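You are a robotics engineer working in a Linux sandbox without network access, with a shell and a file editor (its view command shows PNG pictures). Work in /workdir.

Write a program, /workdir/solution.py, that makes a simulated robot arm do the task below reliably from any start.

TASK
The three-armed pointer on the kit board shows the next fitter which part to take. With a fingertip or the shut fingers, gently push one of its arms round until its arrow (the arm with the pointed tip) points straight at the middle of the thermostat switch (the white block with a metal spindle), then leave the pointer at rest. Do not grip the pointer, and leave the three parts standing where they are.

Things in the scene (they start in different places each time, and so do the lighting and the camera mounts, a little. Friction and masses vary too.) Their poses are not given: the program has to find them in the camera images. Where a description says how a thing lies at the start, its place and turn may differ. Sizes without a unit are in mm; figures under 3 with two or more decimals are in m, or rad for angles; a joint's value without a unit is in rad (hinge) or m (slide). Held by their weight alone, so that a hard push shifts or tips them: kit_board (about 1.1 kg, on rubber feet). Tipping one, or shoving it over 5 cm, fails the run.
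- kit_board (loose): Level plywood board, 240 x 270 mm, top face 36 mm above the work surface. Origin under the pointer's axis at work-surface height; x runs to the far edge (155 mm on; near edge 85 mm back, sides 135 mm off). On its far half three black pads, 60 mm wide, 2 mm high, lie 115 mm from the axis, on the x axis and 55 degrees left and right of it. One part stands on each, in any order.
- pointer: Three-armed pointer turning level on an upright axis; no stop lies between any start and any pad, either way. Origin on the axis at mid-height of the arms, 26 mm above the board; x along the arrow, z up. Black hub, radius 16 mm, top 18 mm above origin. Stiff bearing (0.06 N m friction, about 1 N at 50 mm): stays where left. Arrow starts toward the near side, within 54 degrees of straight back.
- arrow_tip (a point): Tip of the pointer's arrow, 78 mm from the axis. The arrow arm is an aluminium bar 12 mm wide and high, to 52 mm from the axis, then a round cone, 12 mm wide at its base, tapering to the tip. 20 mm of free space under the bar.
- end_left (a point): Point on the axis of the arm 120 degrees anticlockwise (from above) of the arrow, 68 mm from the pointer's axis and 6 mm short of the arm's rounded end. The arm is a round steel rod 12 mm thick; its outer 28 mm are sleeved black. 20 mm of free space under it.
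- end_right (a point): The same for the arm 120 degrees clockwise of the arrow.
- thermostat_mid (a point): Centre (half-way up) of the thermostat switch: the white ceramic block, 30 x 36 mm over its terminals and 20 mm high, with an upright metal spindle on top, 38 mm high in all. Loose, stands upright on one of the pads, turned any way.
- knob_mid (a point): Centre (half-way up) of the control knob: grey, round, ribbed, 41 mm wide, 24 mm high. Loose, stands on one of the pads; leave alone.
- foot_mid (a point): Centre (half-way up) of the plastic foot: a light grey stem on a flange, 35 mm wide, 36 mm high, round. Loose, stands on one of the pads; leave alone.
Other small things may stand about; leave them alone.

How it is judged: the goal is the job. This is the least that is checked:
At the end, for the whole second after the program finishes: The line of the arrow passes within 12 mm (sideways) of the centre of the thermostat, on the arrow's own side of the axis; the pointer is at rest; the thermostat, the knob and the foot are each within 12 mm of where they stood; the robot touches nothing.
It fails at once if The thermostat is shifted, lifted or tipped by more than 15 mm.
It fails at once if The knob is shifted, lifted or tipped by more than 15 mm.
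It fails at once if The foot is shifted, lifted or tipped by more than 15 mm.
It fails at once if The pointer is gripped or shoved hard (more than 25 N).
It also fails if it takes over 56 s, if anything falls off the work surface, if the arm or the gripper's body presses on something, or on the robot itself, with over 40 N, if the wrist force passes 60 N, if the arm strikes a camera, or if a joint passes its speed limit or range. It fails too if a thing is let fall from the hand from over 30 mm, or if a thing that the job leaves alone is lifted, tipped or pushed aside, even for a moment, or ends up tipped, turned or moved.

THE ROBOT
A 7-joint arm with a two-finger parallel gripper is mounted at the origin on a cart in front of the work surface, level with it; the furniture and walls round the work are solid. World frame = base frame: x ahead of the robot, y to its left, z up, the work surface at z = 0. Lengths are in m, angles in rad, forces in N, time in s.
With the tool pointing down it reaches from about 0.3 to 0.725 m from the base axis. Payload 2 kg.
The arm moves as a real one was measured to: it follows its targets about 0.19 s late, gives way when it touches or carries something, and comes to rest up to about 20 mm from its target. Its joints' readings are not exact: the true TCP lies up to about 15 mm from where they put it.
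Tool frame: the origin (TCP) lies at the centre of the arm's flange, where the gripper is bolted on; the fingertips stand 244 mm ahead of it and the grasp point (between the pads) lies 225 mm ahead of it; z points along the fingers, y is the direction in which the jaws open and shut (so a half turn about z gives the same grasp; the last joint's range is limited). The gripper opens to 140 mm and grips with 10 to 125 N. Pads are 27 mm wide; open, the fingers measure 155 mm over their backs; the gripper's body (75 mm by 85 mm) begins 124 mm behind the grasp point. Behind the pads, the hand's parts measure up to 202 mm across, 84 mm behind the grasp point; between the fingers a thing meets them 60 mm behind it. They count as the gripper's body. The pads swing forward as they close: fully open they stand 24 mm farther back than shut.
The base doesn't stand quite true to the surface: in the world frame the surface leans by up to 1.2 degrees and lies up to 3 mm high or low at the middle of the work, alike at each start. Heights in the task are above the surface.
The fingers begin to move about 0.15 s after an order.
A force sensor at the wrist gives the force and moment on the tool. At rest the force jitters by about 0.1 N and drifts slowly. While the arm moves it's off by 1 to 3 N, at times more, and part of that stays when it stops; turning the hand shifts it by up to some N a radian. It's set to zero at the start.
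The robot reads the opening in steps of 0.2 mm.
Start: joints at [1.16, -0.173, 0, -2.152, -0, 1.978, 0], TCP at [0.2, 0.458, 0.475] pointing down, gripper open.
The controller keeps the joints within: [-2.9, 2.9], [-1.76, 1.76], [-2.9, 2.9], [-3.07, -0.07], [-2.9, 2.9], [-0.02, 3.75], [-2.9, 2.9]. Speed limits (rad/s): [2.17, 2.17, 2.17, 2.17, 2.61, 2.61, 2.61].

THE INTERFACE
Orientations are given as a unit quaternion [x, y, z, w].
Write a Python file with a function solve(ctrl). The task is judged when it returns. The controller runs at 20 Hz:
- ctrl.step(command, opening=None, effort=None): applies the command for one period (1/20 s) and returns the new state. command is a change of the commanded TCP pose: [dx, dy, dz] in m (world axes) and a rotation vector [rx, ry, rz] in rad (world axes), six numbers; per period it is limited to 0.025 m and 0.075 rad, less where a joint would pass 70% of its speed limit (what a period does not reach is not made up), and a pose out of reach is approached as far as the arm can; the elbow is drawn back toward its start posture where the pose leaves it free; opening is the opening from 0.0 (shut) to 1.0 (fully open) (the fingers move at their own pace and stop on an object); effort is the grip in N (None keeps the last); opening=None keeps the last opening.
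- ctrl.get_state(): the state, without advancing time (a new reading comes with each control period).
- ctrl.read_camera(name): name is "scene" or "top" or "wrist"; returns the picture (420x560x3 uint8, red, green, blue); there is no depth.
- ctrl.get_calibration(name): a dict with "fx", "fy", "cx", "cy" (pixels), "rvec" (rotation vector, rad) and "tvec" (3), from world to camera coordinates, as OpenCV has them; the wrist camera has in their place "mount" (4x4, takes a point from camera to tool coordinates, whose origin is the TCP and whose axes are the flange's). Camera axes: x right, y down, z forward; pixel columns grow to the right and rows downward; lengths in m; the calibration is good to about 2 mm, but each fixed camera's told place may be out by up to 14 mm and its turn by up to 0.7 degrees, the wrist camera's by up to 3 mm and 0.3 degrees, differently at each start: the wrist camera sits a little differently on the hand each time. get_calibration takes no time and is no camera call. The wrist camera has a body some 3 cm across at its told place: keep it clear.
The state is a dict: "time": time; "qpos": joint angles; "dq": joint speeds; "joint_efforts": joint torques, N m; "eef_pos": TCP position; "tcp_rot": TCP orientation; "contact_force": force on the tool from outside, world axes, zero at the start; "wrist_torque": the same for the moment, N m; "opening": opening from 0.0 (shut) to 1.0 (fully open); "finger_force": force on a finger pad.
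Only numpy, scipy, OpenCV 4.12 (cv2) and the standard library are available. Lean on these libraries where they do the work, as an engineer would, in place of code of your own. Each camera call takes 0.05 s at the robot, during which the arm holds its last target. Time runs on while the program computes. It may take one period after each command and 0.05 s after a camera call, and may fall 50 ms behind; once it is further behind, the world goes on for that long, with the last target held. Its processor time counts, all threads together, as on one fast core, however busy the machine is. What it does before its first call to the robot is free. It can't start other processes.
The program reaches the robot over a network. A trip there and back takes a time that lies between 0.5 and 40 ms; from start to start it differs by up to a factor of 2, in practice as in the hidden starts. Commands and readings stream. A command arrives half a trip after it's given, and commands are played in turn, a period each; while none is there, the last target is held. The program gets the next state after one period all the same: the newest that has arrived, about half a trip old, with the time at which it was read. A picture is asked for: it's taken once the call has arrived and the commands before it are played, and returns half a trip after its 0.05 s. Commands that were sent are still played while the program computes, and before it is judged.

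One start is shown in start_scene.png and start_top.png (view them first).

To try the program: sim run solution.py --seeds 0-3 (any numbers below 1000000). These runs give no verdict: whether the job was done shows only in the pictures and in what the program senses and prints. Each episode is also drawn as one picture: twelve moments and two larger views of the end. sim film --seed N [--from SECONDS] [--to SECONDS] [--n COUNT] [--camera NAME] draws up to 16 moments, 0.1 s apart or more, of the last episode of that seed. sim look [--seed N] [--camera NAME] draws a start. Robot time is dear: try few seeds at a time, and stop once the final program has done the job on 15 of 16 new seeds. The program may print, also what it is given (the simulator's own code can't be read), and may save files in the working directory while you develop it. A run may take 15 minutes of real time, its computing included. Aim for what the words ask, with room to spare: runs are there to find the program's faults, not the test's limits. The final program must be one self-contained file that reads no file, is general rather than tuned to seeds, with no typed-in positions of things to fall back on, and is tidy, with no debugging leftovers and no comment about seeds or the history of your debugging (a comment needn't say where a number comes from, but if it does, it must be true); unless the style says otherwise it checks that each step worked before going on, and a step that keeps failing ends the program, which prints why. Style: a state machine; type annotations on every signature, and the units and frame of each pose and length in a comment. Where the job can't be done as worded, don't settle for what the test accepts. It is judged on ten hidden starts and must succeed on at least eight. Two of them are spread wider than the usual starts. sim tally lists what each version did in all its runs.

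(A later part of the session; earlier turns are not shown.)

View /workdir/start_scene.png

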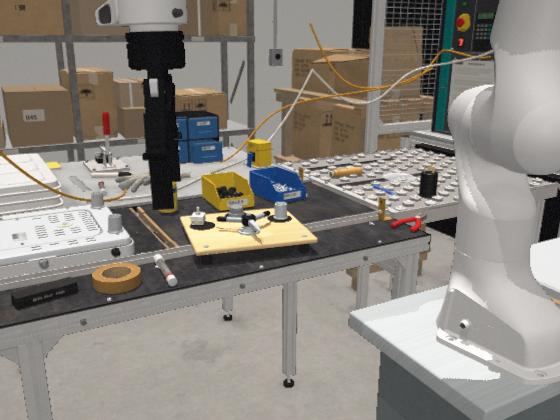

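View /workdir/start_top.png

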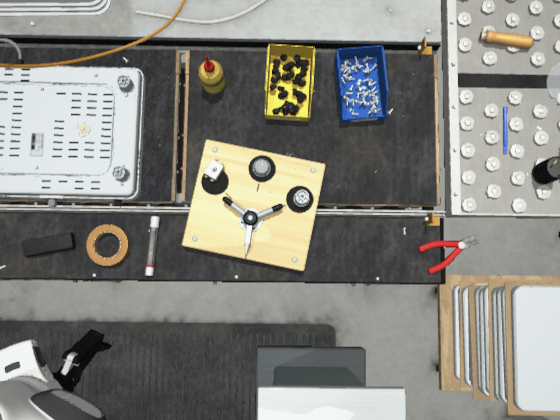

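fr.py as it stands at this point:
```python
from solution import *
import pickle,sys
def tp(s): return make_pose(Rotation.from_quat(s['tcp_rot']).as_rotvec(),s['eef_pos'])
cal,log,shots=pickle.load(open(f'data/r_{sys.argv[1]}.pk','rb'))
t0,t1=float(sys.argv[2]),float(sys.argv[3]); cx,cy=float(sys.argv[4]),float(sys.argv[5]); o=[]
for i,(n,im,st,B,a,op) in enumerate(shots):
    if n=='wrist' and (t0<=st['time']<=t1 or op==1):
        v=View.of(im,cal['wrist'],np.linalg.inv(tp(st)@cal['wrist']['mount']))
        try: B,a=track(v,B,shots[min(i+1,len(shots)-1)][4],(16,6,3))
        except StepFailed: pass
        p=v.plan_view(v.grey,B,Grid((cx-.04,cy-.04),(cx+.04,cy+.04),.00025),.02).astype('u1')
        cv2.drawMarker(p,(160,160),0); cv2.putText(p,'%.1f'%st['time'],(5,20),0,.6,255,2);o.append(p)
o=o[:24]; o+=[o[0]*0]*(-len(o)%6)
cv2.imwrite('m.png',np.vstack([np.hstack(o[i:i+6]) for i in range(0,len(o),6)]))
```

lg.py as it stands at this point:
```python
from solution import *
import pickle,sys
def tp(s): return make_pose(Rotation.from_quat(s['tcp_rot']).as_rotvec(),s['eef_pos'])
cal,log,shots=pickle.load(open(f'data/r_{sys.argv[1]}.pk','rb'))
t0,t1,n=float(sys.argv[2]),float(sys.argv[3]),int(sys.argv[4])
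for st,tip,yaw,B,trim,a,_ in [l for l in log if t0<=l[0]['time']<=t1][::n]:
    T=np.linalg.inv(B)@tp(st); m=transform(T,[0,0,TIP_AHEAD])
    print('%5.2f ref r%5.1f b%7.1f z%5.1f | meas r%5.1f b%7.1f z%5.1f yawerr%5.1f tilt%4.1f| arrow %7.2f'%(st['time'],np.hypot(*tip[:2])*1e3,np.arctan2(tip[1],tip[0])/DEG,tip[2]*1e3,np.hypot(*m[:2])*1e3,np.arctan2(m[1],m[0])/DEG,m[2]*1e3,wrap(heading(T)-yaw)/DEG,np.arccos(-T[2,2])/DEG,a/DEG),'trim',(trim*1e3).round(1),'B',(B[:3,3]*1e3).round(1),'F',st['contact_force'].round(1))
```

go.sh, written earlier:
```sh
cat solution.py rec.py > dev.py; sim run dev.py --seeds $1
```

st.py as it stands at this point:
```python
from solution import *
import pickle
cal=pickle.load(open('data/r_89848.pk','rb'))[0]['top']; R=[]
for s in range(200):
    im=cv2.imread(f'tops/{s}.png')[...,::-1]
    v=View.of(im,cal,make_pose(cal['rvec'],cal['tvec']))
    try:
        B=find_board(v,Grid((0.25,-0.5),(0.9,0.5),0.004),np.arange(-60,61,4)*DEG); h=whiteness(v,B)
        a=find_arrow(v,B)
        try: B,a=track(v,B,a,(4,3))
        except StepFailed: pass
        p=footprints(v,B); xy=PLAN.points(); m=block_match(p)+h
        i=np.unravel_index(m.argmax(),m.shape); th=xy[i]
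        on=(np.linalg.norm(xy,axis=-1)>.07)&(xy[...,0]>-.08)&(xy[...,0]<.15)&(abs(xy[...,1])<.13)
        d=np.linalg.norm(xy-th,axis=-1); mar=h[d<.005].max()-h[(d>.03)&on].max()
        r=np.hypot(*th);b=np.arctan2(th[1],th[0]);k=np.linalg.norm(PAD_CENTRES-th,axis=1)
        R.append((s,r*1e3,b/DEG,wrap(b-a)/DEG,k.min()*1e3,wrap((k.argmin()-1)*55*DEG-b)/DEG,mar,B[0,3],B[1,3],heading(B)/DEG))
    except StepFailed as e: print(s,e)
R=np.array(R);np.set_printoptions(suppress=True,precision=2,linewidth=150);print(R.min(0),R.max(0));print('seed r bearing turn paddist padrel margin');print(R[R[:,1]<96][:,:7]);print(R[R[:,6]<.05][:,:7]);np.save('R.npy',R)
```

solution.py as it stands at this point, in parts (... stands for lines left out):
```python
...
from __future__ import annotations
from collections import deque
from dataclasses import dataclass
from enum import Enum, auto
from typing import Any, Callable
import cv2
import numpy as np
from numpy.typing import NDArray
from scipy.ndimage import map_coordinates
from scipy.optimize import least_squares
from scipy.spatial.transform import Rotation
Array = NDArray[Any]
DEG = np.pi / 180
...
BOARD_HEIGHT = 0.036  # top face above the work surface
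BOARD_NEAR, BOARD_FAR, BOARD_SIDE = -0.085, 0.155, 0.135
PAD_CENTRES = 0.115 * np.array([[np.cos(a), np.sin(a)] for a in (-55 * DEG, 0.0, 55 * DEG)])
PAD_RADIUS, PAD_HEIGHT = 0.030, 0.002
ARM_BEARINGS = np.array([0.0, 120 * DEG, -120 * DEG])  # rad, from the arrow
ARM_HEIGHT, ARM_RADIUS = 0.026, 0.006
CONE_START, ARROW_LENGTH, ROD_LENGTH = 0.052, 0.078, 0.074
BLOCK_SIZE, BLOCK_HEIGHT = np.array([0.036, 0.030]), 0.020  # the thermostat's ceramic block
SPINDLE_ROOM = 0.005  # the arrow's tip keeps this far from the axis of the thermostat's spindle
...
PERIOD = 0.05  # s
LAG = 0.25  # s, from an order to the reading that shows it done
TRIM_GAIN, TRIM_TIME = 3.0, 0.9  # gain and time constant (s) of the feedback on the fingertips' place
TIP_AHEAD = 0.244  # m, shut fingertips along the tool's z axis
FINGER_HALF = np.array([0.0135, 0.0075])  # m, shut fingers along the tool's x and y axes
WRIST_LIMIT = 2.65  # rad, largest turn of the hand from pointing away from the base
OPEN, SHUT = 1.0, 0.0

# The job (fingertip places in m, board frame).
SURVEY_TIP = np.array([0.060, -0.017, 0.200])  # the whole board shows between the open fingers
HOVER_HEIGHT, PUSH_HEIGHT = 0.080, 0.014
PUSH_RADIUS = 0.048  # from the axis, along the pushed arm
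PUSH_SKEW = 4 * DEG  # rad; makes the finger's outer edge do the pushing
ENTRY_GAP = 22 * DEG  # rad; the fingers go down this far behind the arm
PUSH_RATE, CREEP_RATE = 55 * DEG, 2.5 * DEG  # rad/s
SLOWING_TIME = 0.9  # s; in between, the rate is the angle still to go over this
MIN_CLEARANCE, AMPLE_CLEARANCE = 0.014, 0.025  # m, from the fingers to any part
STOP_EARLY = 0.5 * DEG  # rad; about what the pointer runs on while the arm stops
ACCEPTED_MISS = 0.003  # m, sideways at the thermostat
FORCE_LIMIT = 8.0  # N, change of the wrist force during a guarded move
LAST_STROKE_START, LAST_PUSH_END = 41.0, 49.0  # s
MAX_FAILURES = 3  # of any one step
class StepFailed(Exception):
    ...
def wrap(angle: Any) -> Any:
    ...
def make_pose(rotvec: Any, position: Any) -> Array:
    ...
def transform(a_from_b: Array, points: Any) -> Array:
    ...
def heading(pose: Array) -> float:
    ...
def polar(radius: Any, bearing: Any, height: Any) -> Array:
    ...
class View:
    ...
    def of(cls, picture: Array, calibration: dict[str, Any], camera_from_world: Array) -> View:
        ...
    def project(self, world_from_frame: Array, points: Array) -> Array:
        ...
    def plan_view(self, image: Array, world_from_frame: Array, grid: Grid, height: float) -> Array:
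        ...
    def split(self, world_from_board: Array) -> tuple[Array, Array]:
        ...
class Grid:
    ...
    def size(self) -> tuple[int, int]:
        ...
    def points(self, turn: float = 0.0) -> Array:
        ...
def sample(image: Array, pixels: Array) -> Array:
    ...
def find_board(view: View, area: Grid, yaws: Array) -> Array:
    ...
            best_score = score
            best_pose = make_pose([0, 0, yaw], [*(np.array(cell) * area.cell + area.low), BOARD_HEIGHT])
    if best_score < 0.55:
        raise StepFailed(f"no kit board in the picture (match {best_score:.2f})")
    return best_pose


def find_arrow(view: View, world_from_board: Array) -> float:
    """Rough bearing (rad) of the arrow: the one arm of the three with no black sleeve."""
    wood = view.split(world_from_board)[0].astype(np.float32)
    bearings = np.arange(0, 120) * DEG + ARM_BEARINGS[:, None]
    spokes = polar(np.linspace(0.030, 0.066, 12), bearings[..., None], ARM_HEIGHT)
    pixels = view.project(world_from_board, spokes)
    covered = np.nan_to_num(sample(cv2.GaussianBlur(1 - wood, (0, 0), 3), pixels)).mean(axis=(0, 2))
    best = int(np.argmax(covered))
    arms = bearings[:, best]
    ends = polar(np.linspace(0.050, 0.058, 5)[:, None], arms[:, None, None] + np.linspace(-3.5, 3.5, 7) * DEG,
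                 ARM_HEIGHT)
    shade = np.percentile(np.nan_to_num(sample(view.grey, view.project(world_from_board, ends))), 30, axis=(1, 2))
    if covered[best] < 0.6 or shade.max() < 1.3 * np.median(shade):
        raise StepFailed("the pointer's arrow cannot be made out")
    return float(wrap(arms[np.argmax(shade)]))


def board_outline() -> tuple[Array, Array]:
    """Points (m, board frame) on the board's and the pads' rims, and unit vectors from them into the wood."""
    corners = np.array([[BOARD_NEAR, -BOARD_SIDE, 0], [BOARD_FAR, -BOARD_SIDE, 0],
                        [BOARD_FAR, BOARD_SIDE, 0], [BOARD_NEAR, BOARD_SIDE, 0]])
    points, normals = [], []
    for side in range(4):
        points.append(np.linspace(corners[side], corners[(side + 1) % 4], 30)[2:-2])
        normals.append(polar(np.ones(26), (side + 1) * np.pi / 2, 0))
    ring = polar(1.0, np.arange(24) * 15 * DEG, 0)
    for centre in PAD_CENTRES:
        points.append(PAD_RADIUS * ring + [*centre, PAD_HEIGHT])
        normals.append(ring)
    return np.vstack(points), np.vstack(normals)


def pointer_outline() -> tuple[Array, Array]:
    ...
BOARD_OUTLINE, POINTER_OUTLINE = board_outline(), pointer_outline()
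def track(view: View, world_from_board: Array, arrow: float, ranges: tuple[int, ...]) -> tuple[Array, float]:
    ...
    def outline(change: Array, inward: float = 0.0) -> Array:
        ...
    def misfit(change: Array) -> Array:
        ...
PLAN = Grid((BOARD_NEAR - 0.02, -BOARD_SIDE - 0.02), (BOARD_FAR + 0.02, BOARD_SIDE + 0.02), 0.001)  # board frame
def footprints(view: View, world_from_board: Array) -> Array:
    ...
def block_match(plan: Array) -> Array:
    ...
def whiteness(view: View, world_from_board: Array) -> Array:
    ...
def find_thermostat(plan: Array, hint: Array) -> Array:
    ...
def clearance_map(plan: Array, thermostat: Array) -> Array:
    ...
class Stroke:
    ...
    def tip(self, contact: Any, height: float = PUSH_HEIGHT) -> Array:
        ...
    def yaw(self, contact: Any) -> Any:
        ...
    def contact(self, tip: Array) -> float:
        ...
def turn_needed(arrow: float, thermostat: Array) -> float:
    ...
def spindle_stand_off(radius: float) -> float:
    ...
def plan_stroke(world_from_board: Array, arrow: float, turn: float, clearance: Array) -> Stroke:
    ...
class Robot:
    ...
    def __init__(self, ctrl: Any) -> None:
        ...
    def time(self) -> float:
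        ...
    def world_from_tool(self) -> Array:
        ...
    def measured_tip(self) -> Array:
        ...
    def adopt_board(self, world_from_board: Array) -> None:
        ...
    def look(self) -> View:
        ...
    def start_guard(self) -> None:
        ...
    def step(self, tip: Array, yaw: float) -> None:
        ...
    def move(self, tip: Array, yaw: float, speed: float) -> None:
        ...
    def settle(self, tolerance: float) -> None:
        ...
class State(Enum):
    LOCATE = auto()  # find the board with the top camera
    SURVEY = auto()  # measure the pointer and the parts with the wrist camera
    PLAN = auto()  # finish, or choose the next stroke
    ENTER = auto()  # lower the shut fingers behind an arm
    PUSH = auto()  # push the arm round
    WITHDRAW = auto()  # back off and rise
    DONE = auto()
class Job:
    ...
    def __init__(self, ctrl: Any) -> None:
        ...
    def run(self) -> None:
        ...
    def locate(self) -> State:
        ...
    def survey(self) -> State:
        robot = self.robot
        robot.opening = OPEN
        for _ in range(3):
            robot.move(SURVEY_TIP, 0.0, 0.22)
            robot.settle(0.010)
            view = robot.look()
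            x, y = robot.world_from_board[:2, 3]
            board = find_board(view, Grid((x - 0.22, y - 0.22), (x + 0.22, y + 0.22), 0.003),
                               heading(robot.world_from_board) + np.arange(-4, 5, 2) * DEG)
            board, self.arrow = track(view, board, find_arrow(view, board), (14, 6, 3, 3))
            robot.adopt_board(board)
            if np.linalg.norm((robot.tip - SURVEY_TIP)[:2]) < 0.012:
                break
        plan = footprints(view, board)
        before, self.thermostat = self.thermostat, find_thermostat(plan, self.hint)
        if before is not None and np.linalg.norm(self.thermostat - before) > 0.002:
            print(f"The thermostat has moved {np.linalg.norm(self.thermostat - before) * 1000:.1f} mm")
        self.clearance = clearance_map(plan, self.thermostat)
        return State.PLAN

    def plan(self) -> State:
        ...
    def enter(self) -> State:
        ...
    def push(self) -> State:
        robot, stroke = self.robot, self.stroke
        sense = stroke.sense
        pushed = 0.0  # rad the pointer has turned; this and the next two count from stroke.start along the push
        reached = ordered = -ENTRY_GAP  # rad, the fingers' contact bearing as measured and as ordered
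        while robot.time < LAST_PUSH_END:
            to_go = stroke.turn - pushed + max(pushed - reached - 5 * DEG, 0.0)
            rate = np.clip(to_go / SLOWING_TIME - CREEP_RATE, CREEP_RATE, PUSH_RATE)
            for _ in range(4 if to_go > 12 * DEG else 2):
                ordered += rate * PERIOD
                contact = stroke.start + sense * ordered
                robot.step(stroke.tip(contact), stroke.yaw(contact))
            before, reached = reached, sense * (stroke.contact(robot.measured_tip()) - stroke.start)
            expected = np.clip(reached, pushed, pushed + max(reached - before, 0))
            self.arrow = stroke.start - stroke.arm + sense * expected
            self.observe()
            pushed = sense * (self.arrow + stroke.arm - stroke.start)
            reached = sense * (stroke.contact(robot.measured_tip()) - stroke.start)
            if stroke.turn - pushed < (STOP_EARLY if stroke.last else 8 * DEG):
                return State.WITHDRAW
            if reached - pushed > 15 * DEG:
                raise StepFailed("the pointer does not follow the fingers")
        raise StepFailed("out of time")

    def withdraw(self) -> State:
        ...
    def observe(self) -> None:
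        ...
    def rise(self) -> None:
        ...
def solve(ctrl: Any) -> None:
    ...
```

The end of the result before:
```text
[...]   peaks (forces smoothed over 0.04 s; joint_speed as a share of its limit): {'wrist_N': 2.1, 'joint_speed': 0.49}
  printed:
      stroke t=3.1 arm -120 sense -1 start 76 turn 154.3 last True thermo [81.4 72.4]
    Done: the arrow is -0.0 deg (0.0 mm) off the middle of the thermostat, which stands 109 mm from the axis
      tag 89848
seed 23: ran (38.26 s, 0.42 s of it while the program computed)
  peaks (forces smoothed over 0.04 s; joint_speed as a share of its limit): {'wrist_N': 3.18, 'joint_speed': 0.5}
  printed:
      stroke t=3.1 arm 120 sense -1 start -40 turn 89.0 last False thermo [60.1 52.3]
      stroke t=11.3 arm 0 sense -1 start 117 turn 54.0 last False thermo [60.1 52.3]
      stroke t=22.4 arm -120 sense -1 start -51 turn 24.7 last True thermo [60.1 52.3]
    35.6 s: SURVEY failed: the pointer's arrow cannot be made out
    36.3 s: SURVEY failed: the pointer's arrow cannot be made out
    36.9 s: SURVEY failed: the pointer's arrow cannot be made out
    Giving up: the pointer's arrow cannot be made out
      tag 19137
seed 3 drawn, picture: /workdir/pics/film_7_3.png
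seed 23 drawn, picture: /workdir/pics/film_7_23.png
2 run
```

```bash
cd /workdir; python3 fr.py 19137 7 11.5 .0601 .0523; python3 lg.py 19137 24 34 4 | cut -c1-150; python3 - <<'E'
from solution import *
import pickle
def tp(s): return make_pose(Rotation.from_quat(s['tcp_rot']).as_rotvec(),s['eef_pos'])
cal,log,shots=pickle.load(open('data/r_19137.pk','rb'))
n,im,st,B,a,op=shots[-1]
v=View.of(im,cal['wrist'],np.linalg.inv(tp(st)@cal['wrist']['mount']));w,p=v.split(B)
x,y=B[:2,3]
B2=find_board(v, Grid((x - 0.22, y - 0.22), (x + 0.22, y + 0.22), 0.003),heading(B) + np.arange(-4, 5, 2) * DEG)
o=np.dstack([p*255,w*160,w*200]).astype('u1')
for q in v.project(B2,np.vstack([BOARD_OUTLINE[0],transform(make_pose([0,0,a],0),POINTER_OUTLINE[0])])): cv2.circle(o,tuple(q.astype(int)),1,(0,0,255),-1)
cv2.imwrite('m2.png',cv2.resize(np.hstack([im[...,::-1],o]),None,fx=1.7,fy=1.7))
E
```

View /workdir/m.png

View /workdir/m2.png

```text
24.02 ref r 38.4 b   -0.4 z 80.0 | meas r 32.2 b   11.0 z 79.3 yawerr 15.6 tilt 1.1| arrow   69.16 trim [ 1.  -0.7  2. ] B [532.2  53.7  46.4] F [-0.9
24.22 ref r 44.1 b   -7.9 z 80.0 | meas r 37.8 b   -1.1 z 79.4 yawerr 13.1 tilt 1.2| arrow   69.16 trim [ 1.1 -0.2  2. ] B [532.2  53.7  46.4] F [-0.8
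24.42 ref r 48.3 b  -11.9 z 80.0 | meas r 43.6 b   -8.5 z 79.3 yawerr  9.6 tilt 1.2| arrow   69.16 trim [ 1.3 -0.   2. ] B [532.2  53.7  46.4] F [-1.9
24.62 ref r 49.9 b  -13.1 z 80.0 | meas r 48.2 b  -12.4 z 79.1 yawerr  5.0 tilt 1.2| arrow   69.16 trim [1.3 0.2 2. ] B [532.2  53.7  46.4] F [-2.1 -2
24.82 ref r 49.9 b  -13.1 z 80.0 | meas r 50.3 b  -13.9 z 79.0 yawerr  2.1 tilt 1.1| arrow   69.16 trim [1.1 0.5 2.2] B [532.2  53.7  46.4] F [-2.4 -1
25.09 ref r 49.9 b  -13.1 z 76.7 | meas r 48.8 b  -14.3 z 80.0 yawerr  1.6 tilt 1.0| arrow   69.16 trim [0.8 1.1 2.4] B [534.1  52.6  45.3] F [-2.4 -2
25.29 ref r 49.9 b  -13.1 z 64.2 | meas r 48.2 b  -15.4 z 77.2 yawerr  1.4 tilt 0.8| arrow   69.16 trim [1.3 1.4 2.1] B [534.1  52.6  45.3] F [-2.2 -2
25.49 ref r 49.9 b  -13.1 z 47.0 | meas r 45.7 b  -17.9 z 67.1 yawerr  1.4 tilt 0.5| arrow   69.16 trim [3.3 1.9 0.8] B [534.1  52.6  45.3] F [-2.6 -2
25.69 ref r 49.9 b  -13.1 z 29.8 | meas r 47.8 b  -16.6 z 49.9 yawerr  1.4 tilt 0.8| arrow   69.16 trim [ 5.6  2.5 -1.3] B [534.1  52.6  45.3] F [-2.5
25.89 ref r 49.9 b  -13.1 z 17.3 | meas r 50.4 b  -14.8 z 29.6 yawerr  1.4 tilt 0.9| arrow   69.16 trim [ 5.6  3.  -2.1] B [534.1  52.6  45.3] F [-1.7
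26.09 ref r 49.9 b  -13.1 z 14.0 | meas r 51.4 b  -13.9 z 14.8 yawerr  1.4 tilt 1.1| arrow   69.16 trim [ 4.2  3.3 -0.9] B [534.1  52.6  45.3] F [-2.4
26.29 ref r 49.9 b  -13.1 z 14.0 | meas r 51.2 b  -13.3 z 11.3 yawerr  1.4 tilt 1.1| arrow   69.16 trim [2.6 3.3 0.9] B [534.1  52.6  45.3] F [-2.5 -2
26.49 ref r 49.9 b  -21.9 z 14.0 | meas r 51.5 b  -13.6 z 11.3 yawerr  8.7 tilt 1.1| arrow   69.16 trim [1.3 3.  2.3] B [534.1  52.6  45.3] F [-2.4 -1
26.76 ref r 49.9 b  -30.3 z 14.0 | meas r 53.0 b  -19.2 z 10.2 yawerr 10.1 tilt 1.3| arrow   69.08 trim [-1.1  1.7  3.7] B [534.2  54.1  45.1] F [-2. 
27.02 ref r 49.9 b  -37.5 z 14.0 | meas r 51.6 b  -28.5 z 11.0 yawerr  8.7 tilt 1.3| arrow   69.09 trim [-3.   0.8  5.3] B [533.4  53.9  44.9] F [-2.7
27.29 ref r 49.9 b  -42.5 z 14.0 | meas r 50.5 b  -36.4 z 12.4 yawerr  6.4 tilt 1.2| arrow   69.09 trim [-3.3  0.7  5.2] B [533.1  53.1  45.6] F [-1.8
27.56 ref r 49.9 b  -46.7 z 14.0 | meas r 50.2 b  -42.2 z 12.6 yawerr  5.4 tilt 1.1| arrow   65.77 trim [-3.7  0.3  5.1] B [533.8  53.1  45.4] F [-2. 
27.82 ref r 49.9 b  -50.0 z 14.0 | meas r 50.3 b  -46.2 z 12.7 yawerr  4.6 tilt 1.1| arrow   61.35 trim [-3.7  0.1  4.8] B [533.8  53.1  45.3] F [-2. 
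28.09 ref r 49.9 b  -52.4 z 14.0 | meas r 50.3 b  -49.6 z 12.7 yawerr  3.8 tilt 1.1| arrow   57.51 trim [-3.5  0.1  4.6] B [533.6  53.   45.3] F [-2.4
28.43 ref r 49.9 b  -53.8 z 14.0 | meas r 50.2 b  -52.7 z 12.8 yawerr  2.3 tilt 1.0| arrow   52.46 trim [-3.1  0.2  4.4] B [533.5  52.8  45.2] F [-2.3
28.77 ref r 49.9 b  -54.9 z 14.0 | meas r 50.2 b  -53.6 z 12.9 yawerr  2.1 tilt 1.1| arrow   51.08 trim [-2.9  0.3  4.2] B [533.7  52.7  45.2] F [-2.8
29.10 ref r 49.9 b  -55.7 z 14.0 | meas r 50.6 b  -54.4 z 12.9 yawerr  2.1 tilt 1.1| arrow   50.51 trim [-2.8  0.4  4. ] B [533.7  52.7  45.1] F [-2.6
29.44 ref r 49.9 b  -56.4 z 14.0 | meas r 50.8 b  -55.3 z 12.9 yawerr  1.9 tilt 1.1| arrow   49.58 trim [-2.8  0.6  3.9] B [533.6  52.7  45.1] F [-2.5
29.77 ref r 49.9 b  -57.0 z 14.0 | meas r 50.7 b  -55.7 z 12.9 yawerr  1.7 tilt 1.0| arrow   49.00 trim [-2.9  0.8  3.7] B [533.6  52.7  45.1] F [-2.3
30.11 ref r 49.9 b  -57.5 z 14.0 | meas r 50.7 b  -56.2 z 13.0 yawerr  1.7 tilt 1.0| arrow   48.50 trim [-3.   1.   3.6] B [533.6  52.7  45. ] F [-2.7
30.44 ref r 49.9 b  -58.0 z 14.0 | meas r 50.7 b  -56.6 z 13.0 yawerr  1.7 tilt 0.9| arrow   48.08 trim [-3.1  1.1  3.5] B [533.5  52.6  45. ] F [-2.9
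30.78 ref r 49.9 b  -58.5 z 14.0 | meas r 50.7 b  -57.1 z 13.0 yawerr  1.7 tilt 0.9| arrow   47.60 trim [-3.2  1.1  3.4] B [533.6  52.7  45. ] F [-2.5
31.12 ref r 49.9 b  -59.0 z 14.0 | meas r 50.7 b  -57.6 z 13.1 yawerr  1.6 tilt 0.9| arrow   47.10 trim [-3.2  1.1  3.3] B [533.6  52.7  44.9] F [-2.4
31.45 ref r 49.9 b  -59.5 z 14.0 | meas r 50.7 b  -58.0 z 13.0 yawerr  1.6 tilt 0.8| arrow   46.59 trim [-3.3  1.2  3.2] B [533.5  52.6  45. ] F [-2.4
31.79 ref r 49.9 b  -60.0 z 14.0 | meas r 50.6 b  -58.5 z 13.0 yawerr  1.6 tilt 0.8| arrow   46.08 trim [-3.4  1.2  3.2] B [533.5  52.6  44.9] F [-2.5
32.12 ref r 49.9 b  -60.5 z 14.0 | meas r 50.6 b  -59.0 z 13.0 yawerr  1.6 tilt 0.8| arrow   45.62 trim [-3.4  1.2  3.1] B [533.5  52.6  44.9] F [-2.6
32.46 ref r 49.9 b  -61.0 z 14.0 | meas r 50.6 b  -59.5 z 13.1 yawerr  1.6 tilt 0.9| arrow   45.08 trim [-3.5  1.2  3. ] B [533.5  52.6  44.9] F [-2.8
32.73 ref r 49.9 b  -47.6 z 14.0 | meas r 49.4 b  -59.3 z 13.1 yawerr-10.7 tilt 0.9| arrow   44.84 trim [-3.2  1.3  2.9] B [533.5  52.6  44.9] F [-3.4
32.92 ref r 49.9 b  -47.6 z 14.7 | meas r 43.7 b  -56.8 z 13.2 yawerr -3.1 tilt 0.8| arrow   44.84 trim [1.9 1.5 3. ] B [533.5  52.6  44.9] F [-3.2 -2
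33.12 ref r 49.9 b  -47.6 z 27.8 | meas r 44.1 b  -51.9 z 15.7 yawerr -1.5 tilt 0.5| arrow   44.84 trim [ 6.3 -0.7  2.7] B [533.5  52.6  44.9] F [-3.9
33.33 ref r 49.9 b  -47.6 z 49.9 | meas r 51.0 b  -42.8 z 23.8 yawerr -1.2 tilt 0.4| arrow   44.84 trim [ 6.2 -2.2  2.3] B [533.5  52.6  44.9] F [-3.2
33.52 ref r 49.9 b  -47.6 z 70.8 | meas r 55.2 b  -40.0 z 39.9 yawerr -1.2 tilt 0.4| arrow   44.84 trim [ 0.9 -2.   5.8] B [533.5  52.6  44.9] F [-3. 
33.73 ref r 49.9 b  -47.6 z 80.0 | meas r 53.2 b  -41.6 z 64.8 yawerr -1.1 tilt 0.4| arrow   44.84 trim [-4.1 -1.3  9.5] B [533.5  52.6  44.9] F [-3.5
33.92 ref r 49.9 b  -47.6 z 80.0 | meas r 50.2 b  -43.9 z 83.3 yawerr -1.0 tilt 0.6| arrow   44.84 trim [-6.2 -1.4  9. ] B [533.5  52.6  44.9] F [-3.4
```

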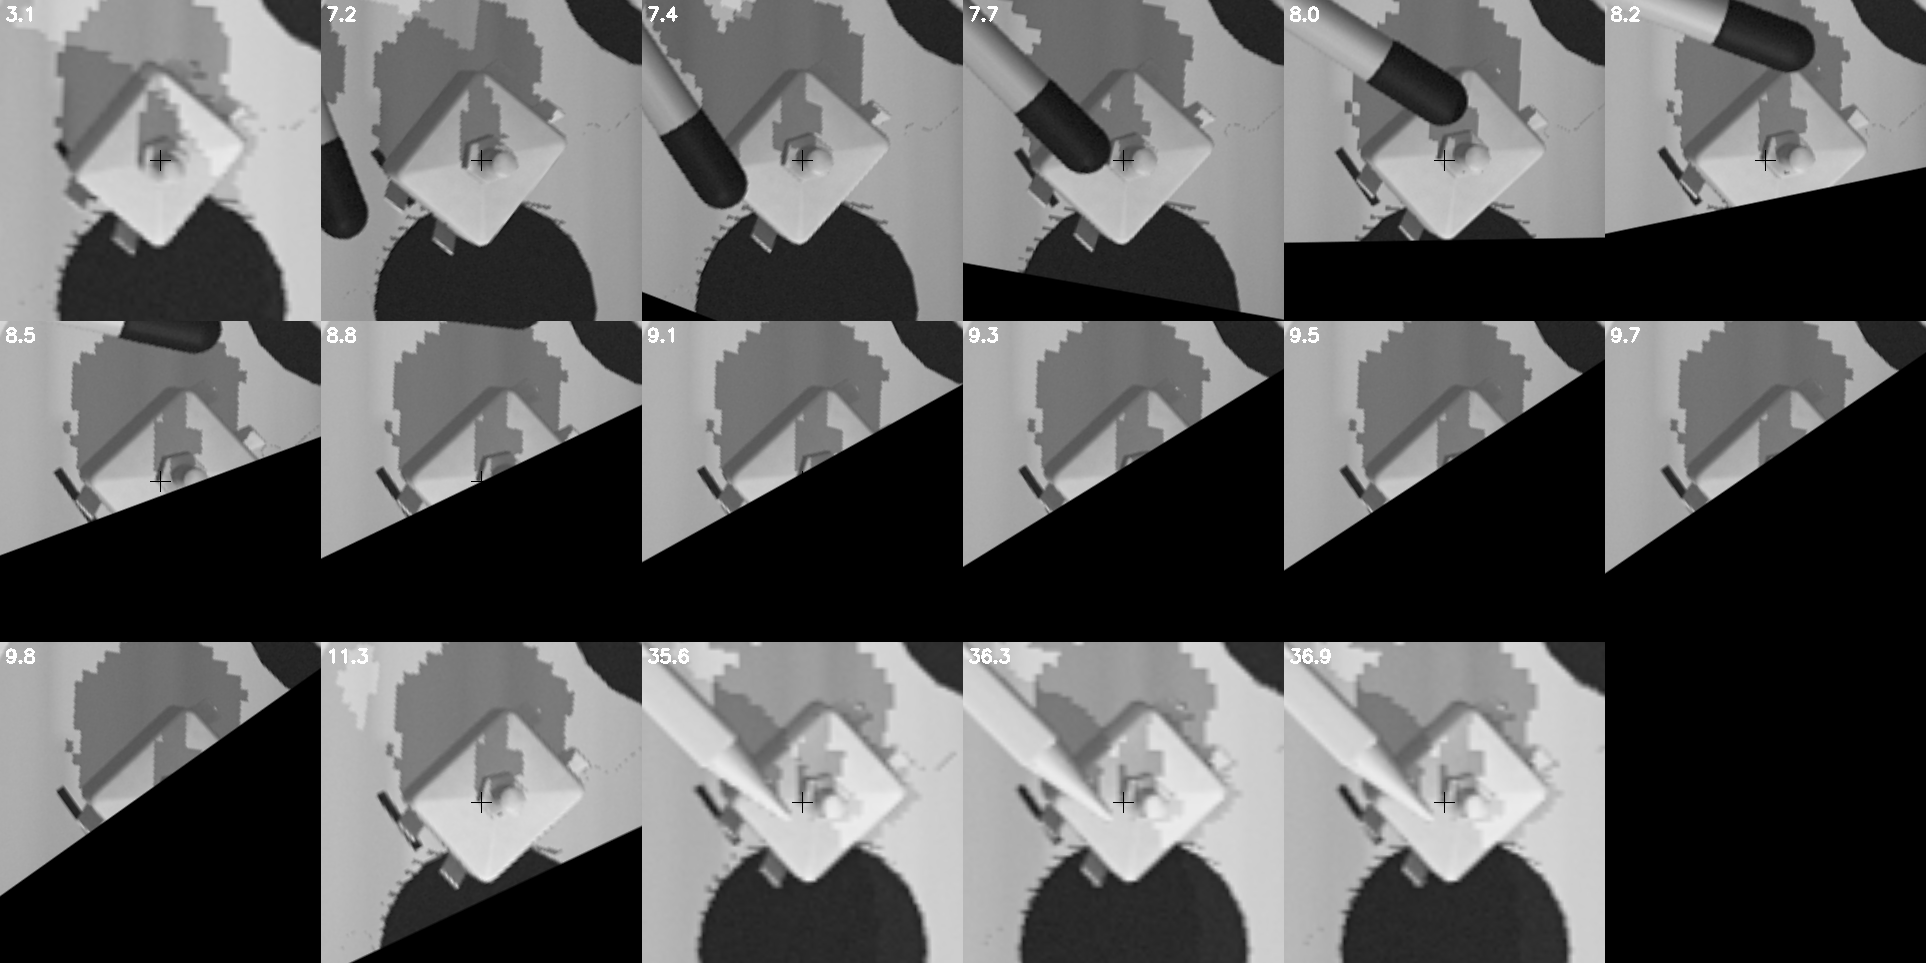

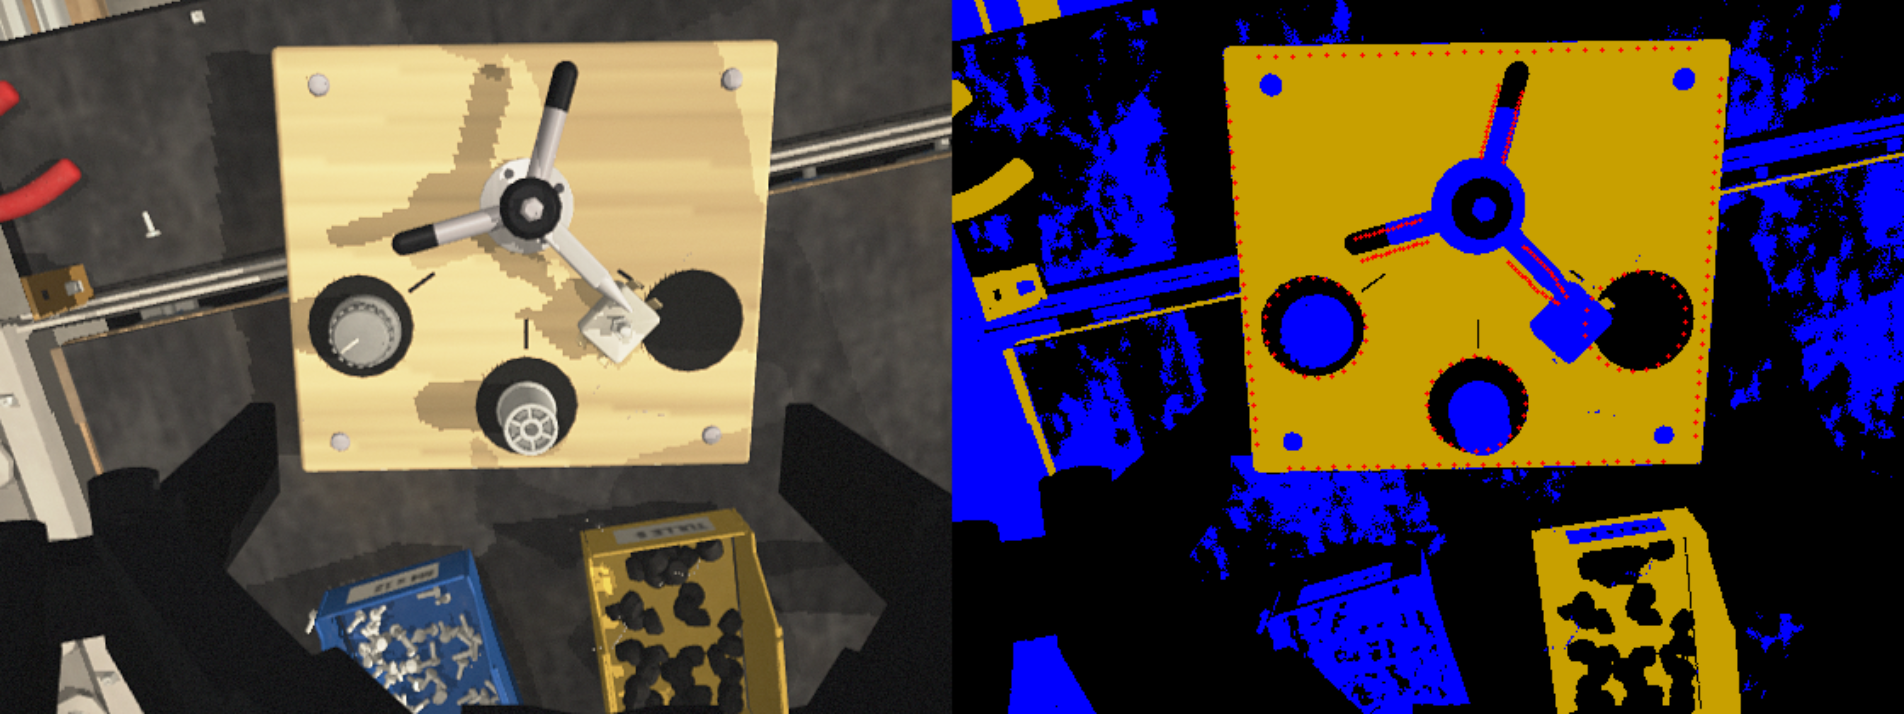

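```bash
cd /workdir; cat > ed.py <<'E'
s=open('solution.py').read()
def rep(a,b):
    global s
    assert s.count(a)==1,a
    s=s.replace(a,b)
def between(a,b,new):
    global s
    i=s.index(a);j=s.index(b,i); s=s[:i]+new+s[j:]
def save(): open('solution.py','w').write(s)
E
python3 - <<'E'
exec(open('ed.py').read())
between('def find_arrow','def board_outline','''def find_arm(view: View, world_from_board: Array) -> float:
    """Rough bearing (rad) of any one of the pointer's three arms."""
    hidden = cv2.GaussianBlur((~view.split(world_from_board)[0]).astype(np.float32), (0, 0), 3)
    bearings = np.arange(120) * DEG + ARM_BEARINGS[:, None]
    spokes = polar(np.linspace(0.030, 0.060, 12), bearings[..., None], ARM_HEIGHT)
    cover = np.nan_to_num(sample(hidden, view.project(world_from_board, spokes))).mean(axis=(0, 2))
    return float(bearings[0, np.argmax(cover)])


def pick_arrow(view: View, world_from_board: Array, arm: float) -> float:
    """Bearing (rad) of the arrow, given that of any arm: it is the one with no black sleeve."""
    arms = arm + ARM_BEARINGS
    across = arms[:, None, None] + np.linspace(-3.5, 3.5, 7) * DEG
    ends = view.project(world_from_board, polar(np.linspace(0.050, 0.058, 5)[:, None], across, ARM_HEIGHT))
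    shade = np.percentile(np.nan_to_num(sample(view.grey, ends)), 30, axis=(1, 2))
    if shade.max() < 1.3 * np.median(shade):
        raise StepFailed("the pointer's arrow cannot be told from its other arms")
    return float(wrap(arms[np.argmax(shade)]))


''')
rep('''            board, self.arrow = track(view, board, find_arrow(view, board), (14, 6, 3, 3))
''','''            board, arm = track(view, board, find_arm(view, board), (14, 8, 4))
            board, self.arrow = track(view, board, pick_arrow(view, board, arm), (4, 3))
''')
rep("55 * DEG, 2.5 * DEG","55 * DEG, 4 * DEG")
rep("np.clip(to_go / SLOWING_TIME - CREEP_RATE,","np.clip(to_go / SLOWING_TIME,")
save()
E
sed -i 's/a=find_arrow(v,B)/a=find_arm(v,B)/; s/except StepFailed: pass/except StepFailed: pass\n        a=pick_arrow(v,B,a)/' st.py; python3 st.py; python3 -c "
import numpy as np;R=np.load('R.npy');print(len(R),np.histogram(R[:,1],np.arange(70,150,5)))"
```

```text
[   0.     75.19 -129.63 -179.46    0.21  -65.12   -0.06    0.45   -0.07  -15.23] [199.   153.94 120.12 179.09 122.74  74.63   0.36   0.55   0.25  14.16]
seed r bearing turn paddist padrel margin
[[   1.     85.7  -124.06   88.24  116.3    69.06    0.16]
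 [   6.     79.38  -19.12 -167.39   47.71   19.12    0.13]
 [   8.     89.27  -94.5    76.14   73.15   39.5     0.1 ]
 [  13.     82.28 -110.64   35.69   96.51   55.64    0.16]
 [  23.     79.4    40.91 -158.44   42.62   14.09    0.19]
 [  27.     94.25 -107.28   97.84   94.06   52.28    0.17]
 [  29.     92.44   74.31  -54.75   41.29  -19.31    0.13]
 [  36.     80.4    95.71  -82.42   75.31  -40.71    0.12]
 [  37.     91.48   15.86  173.77   36.8   -15.86    0.13]
 [  38.     83.82 -107.35   82.99   92.06   52.35    0.14]
 [  41.     94.4    36.38 -172.35   39.5    18.62    0.16]
 [  42.     94.64  -51.43  175.83   21.37   -3.57    0.12]
 [  43.     80.45  -55.12   76.21   34.55    0.12    0.1 ]
 [  50.     92.35   85.03  -42.56   58.    -30.03    0.17]
 [  51.     78.64   48.61 -179.09   37.87    6.39    0.1 ]
 [  52.     87.62  -38.05  151.97   40.32  -16.95    0.2 ]
 [  54.     79.51  -50.1    82.05   36.42   -4.9     0.12]
 [  55.     82.38  100.49  -80.09   82.03  -45.49    0.15]
 [  57.     83.1  -129.63   77.18  122.74   74.63    0.13]
 [  67.     79.1     2.9  -163.74   36.22   -2.9     0.19]
 [  72.     75.19  -13.85  164.24   45.69   13.85    0.17]
 [  76.     82.39  -84.43   55.77   59.23   29.43    0.2 ]
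 [  81.     90.2    93.81  -54.28   72.08  -38.81    0.16]
 [  84.     82.87   98.33  -40.73   78.91  -43.33    0.13]
 [  86.     88.53  -76.28   76.52   45.7    21.28    0.19]
 [  89.     83.82   72.65  -82.11   43.35  -17.65    0.14]
 [  95.     93.62  -13.59 -168.04   32.56   13.59    0.07]
 [  96.     89.64  -38.66  178.95   38.42  -16.34    0.24]
 [ 109.     92.61  -65.1   154.65   28.83   10.1     0.13]
 [ 113.     86.53   56.31 -156.09   28.56   -1.31    0.1 ]
 [ 115.     86.82   65.5  -152.38   33.6   -10.5     0.1 ]
 [ 117.     93.61 -108.05   90.96   95.1    53.05    0.16]
 [ 123.     94.2   -80.84   67.05   50.98   25.84    0.21]
 [ 124.     94.87   57.48 -144.3    20.63   -2.48    0.17]
 [ 128.     92.85  -41.07 -171.93   33.45  -13.93    0.16]
 [ 131.     84.06  -57.63  165.67   31.27    2.63    0.17]
 [ 136.     80.78   15.07  178.39   42.54  -15.07    0.11]
 [ 139.     89.32  111.68  -24.86   99.59  -56.68    0.14]
 [ 140.     87.6   -71.36  146.7    39.58   16.36    0.19]
 [ 142.     87.    -43.6  -177.37   34.33  -11.4     0.1 ]
 [ 146.     82.76  118.11  -73.1   107.08  -63.11    0.22]
 [ 148.     84.17   80.43 -150.87   53.16  -25.43    0.18]
 [ 152.     95.48   46.27 -168.06   25.2     8.73    0.09]
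 [ 153.     84.21   94.09  -41.65   72.68  -39.09    0.17]
 [ 158.     91.79  -82.49   71.04   54.06   27.49    0.17]
 [ 166.     81.04   15.75 -162.01   43.05  -15.75    0.17]
 [ 169.     95.8   -36.51   92.49   38.81  -18.49    0.12]
 [ 173.     95.43  -51.81  175.26   20.43   -3.19    0.15]
 [ 180.     85.84    8.04 -166.51   32.31   -8.04    0.11]
 [ 182.     84.2   105.85  -83.85   89.94  -50.85    0.16]
 [ 183.     78.1   103.32  -85.25   85.91  -48.32    0.2 ]
 [ 184.     93.65  120.12  -61.83  113.73  -65.12    0.36]
 [ 189.     91.26   55.27 -175.03   23.74   -0.27    0.13]
 [ 192.     94.34  -94.86   80.04   73.96   39.86    0.14]
 [ 199.     84.38  -84.56   46.46   58.85   29.56    0.16]]
[[  94.    103.47  -34.77 -178.15   40.02  -20.23   -0.06]]
200 (array([ 0,  7, 17, 11, 17, 13, 21, 21, 25, 11, 18, 17, 10,  4,  3]), array([ 70,  75,  80,  85,  90,  95, 100, 105, 110, 115, 120, 125, 130,
       135, 140, 145]))
```

```bash
cd /workdir; sh go.sh 166,113,72,94
```

```text
seed 166: ran (52.22 s, 0.92 s of it while the program computed)
  peaks (forces smoothed over 0.04 s; joint_speed as a share of its limit): {'wrist_N': 2.87, 'joint_speed': 0.49}
  printed:
      stroke t=2.8 arm 120 sense -1 start -62 turn 61.0 last False thermo [77.4 22.6]
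      stroke t=10.3 arm 0 sense -1 start 118 turn 80.0 last False thermo [77.4 22.6]
      stroke t=22.0 arm -120 sense -1 start -74 turn 26.5 last True thermo [77.4 22.6]
      stroke t=33.9 arm 120 sense -1 start 140 turn 2.1 last True thermo [78.7 21.3]
    The thermostat has moved 3.2 mm
    Giving up, no time for another push: the arrow is -4.1 deg (5.9 mm) off the middle of the thermostat, which stands 83 mm from the axis
    Its spindle is within the arrow's reach, so the aim was just beside it
      tag 09031
seed 113: ran (36.25 s, 0.68 s of it while the program computed)
  peaks (forces smoothed over 0.04 s; joint_speed as a share of its limit): {'wrist_N': 2.64, 'joint_speed': 0.49}
  printed:
      stroke t=3.3 arm 120 sense -1 start -28 turn 104.0 last False thermo [47.5 72. ]
      stroke t=11.9 arm 0 sense -1 start 115 turn 41.0 last False thermo [47.5 72. ]
      stroke t=23.2 arm -120 sense -1 start -39 turn 24.7 last True thermo [47.5 72. ]
    Done: the arrow is -0.2 deg (0.3 mm) off the middle of the thermostat, which stands 86 mm from the axis
      tag 77175
seed 72: ran (46.53 s, 0.92 s of it while the program computed)
  peaks (forces smoothed over 0.04 s; joint_speed as a share of its limit): {'wrist_N': 4.81, 'joint_speed': 0.5}
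  printed:
      stroke t=3.3 arm -120 sense 1 start 62 turn 99.0 last False thermo [ 72.8 -17.2]
      stroke t=10.8 arm 0 sense 1 start -79 turn 41.0 last False thermo [ 72.8 -17.2]
      stroke t=21.2 arm 120 sense 1 start 76 turn 26.1 last True thermo [ 72.8 -17.2]
    The thermostat has moved 80.3 mm
      stroke t=33.0 arm 120 sense -1 start 103 turn 37.1 last True thermo [ 69.3 -97.4]
    Done: the arrow is -0.2 deg (0.3 mm) off the middle of the thermostat, which stands 120 mm from the axis
      tag 69844
seed 94: ran (20.52 s, 0.65 s of it while the program computed)
  peaks (forces smoothed over 0.04 s; joint_speed as a share of its limit): {'wrist_N': 2.57, 'joint_speed': 0.49}
  printed:
      stroke t=2.6 arm 0 sense -1 start 143 turn 178.3 last True thermo [ 85.1 -59.5]
    Done: the arrow is -0.5 deg (0.9 mm) off the middle of the thermostat, which stands 104 mm from the axis
      tag 10399
seed 72 drawn, picture: /workdir/pics/film_11_72.png
seed 94 drawn, picture: /workdir/pics/film_11_94.png
seed 113 drawn, picture: /workdir/pics/film_11_113.png
seed 166 drawn, picture: /workdir/pics/film_11_166.png
4 run
```

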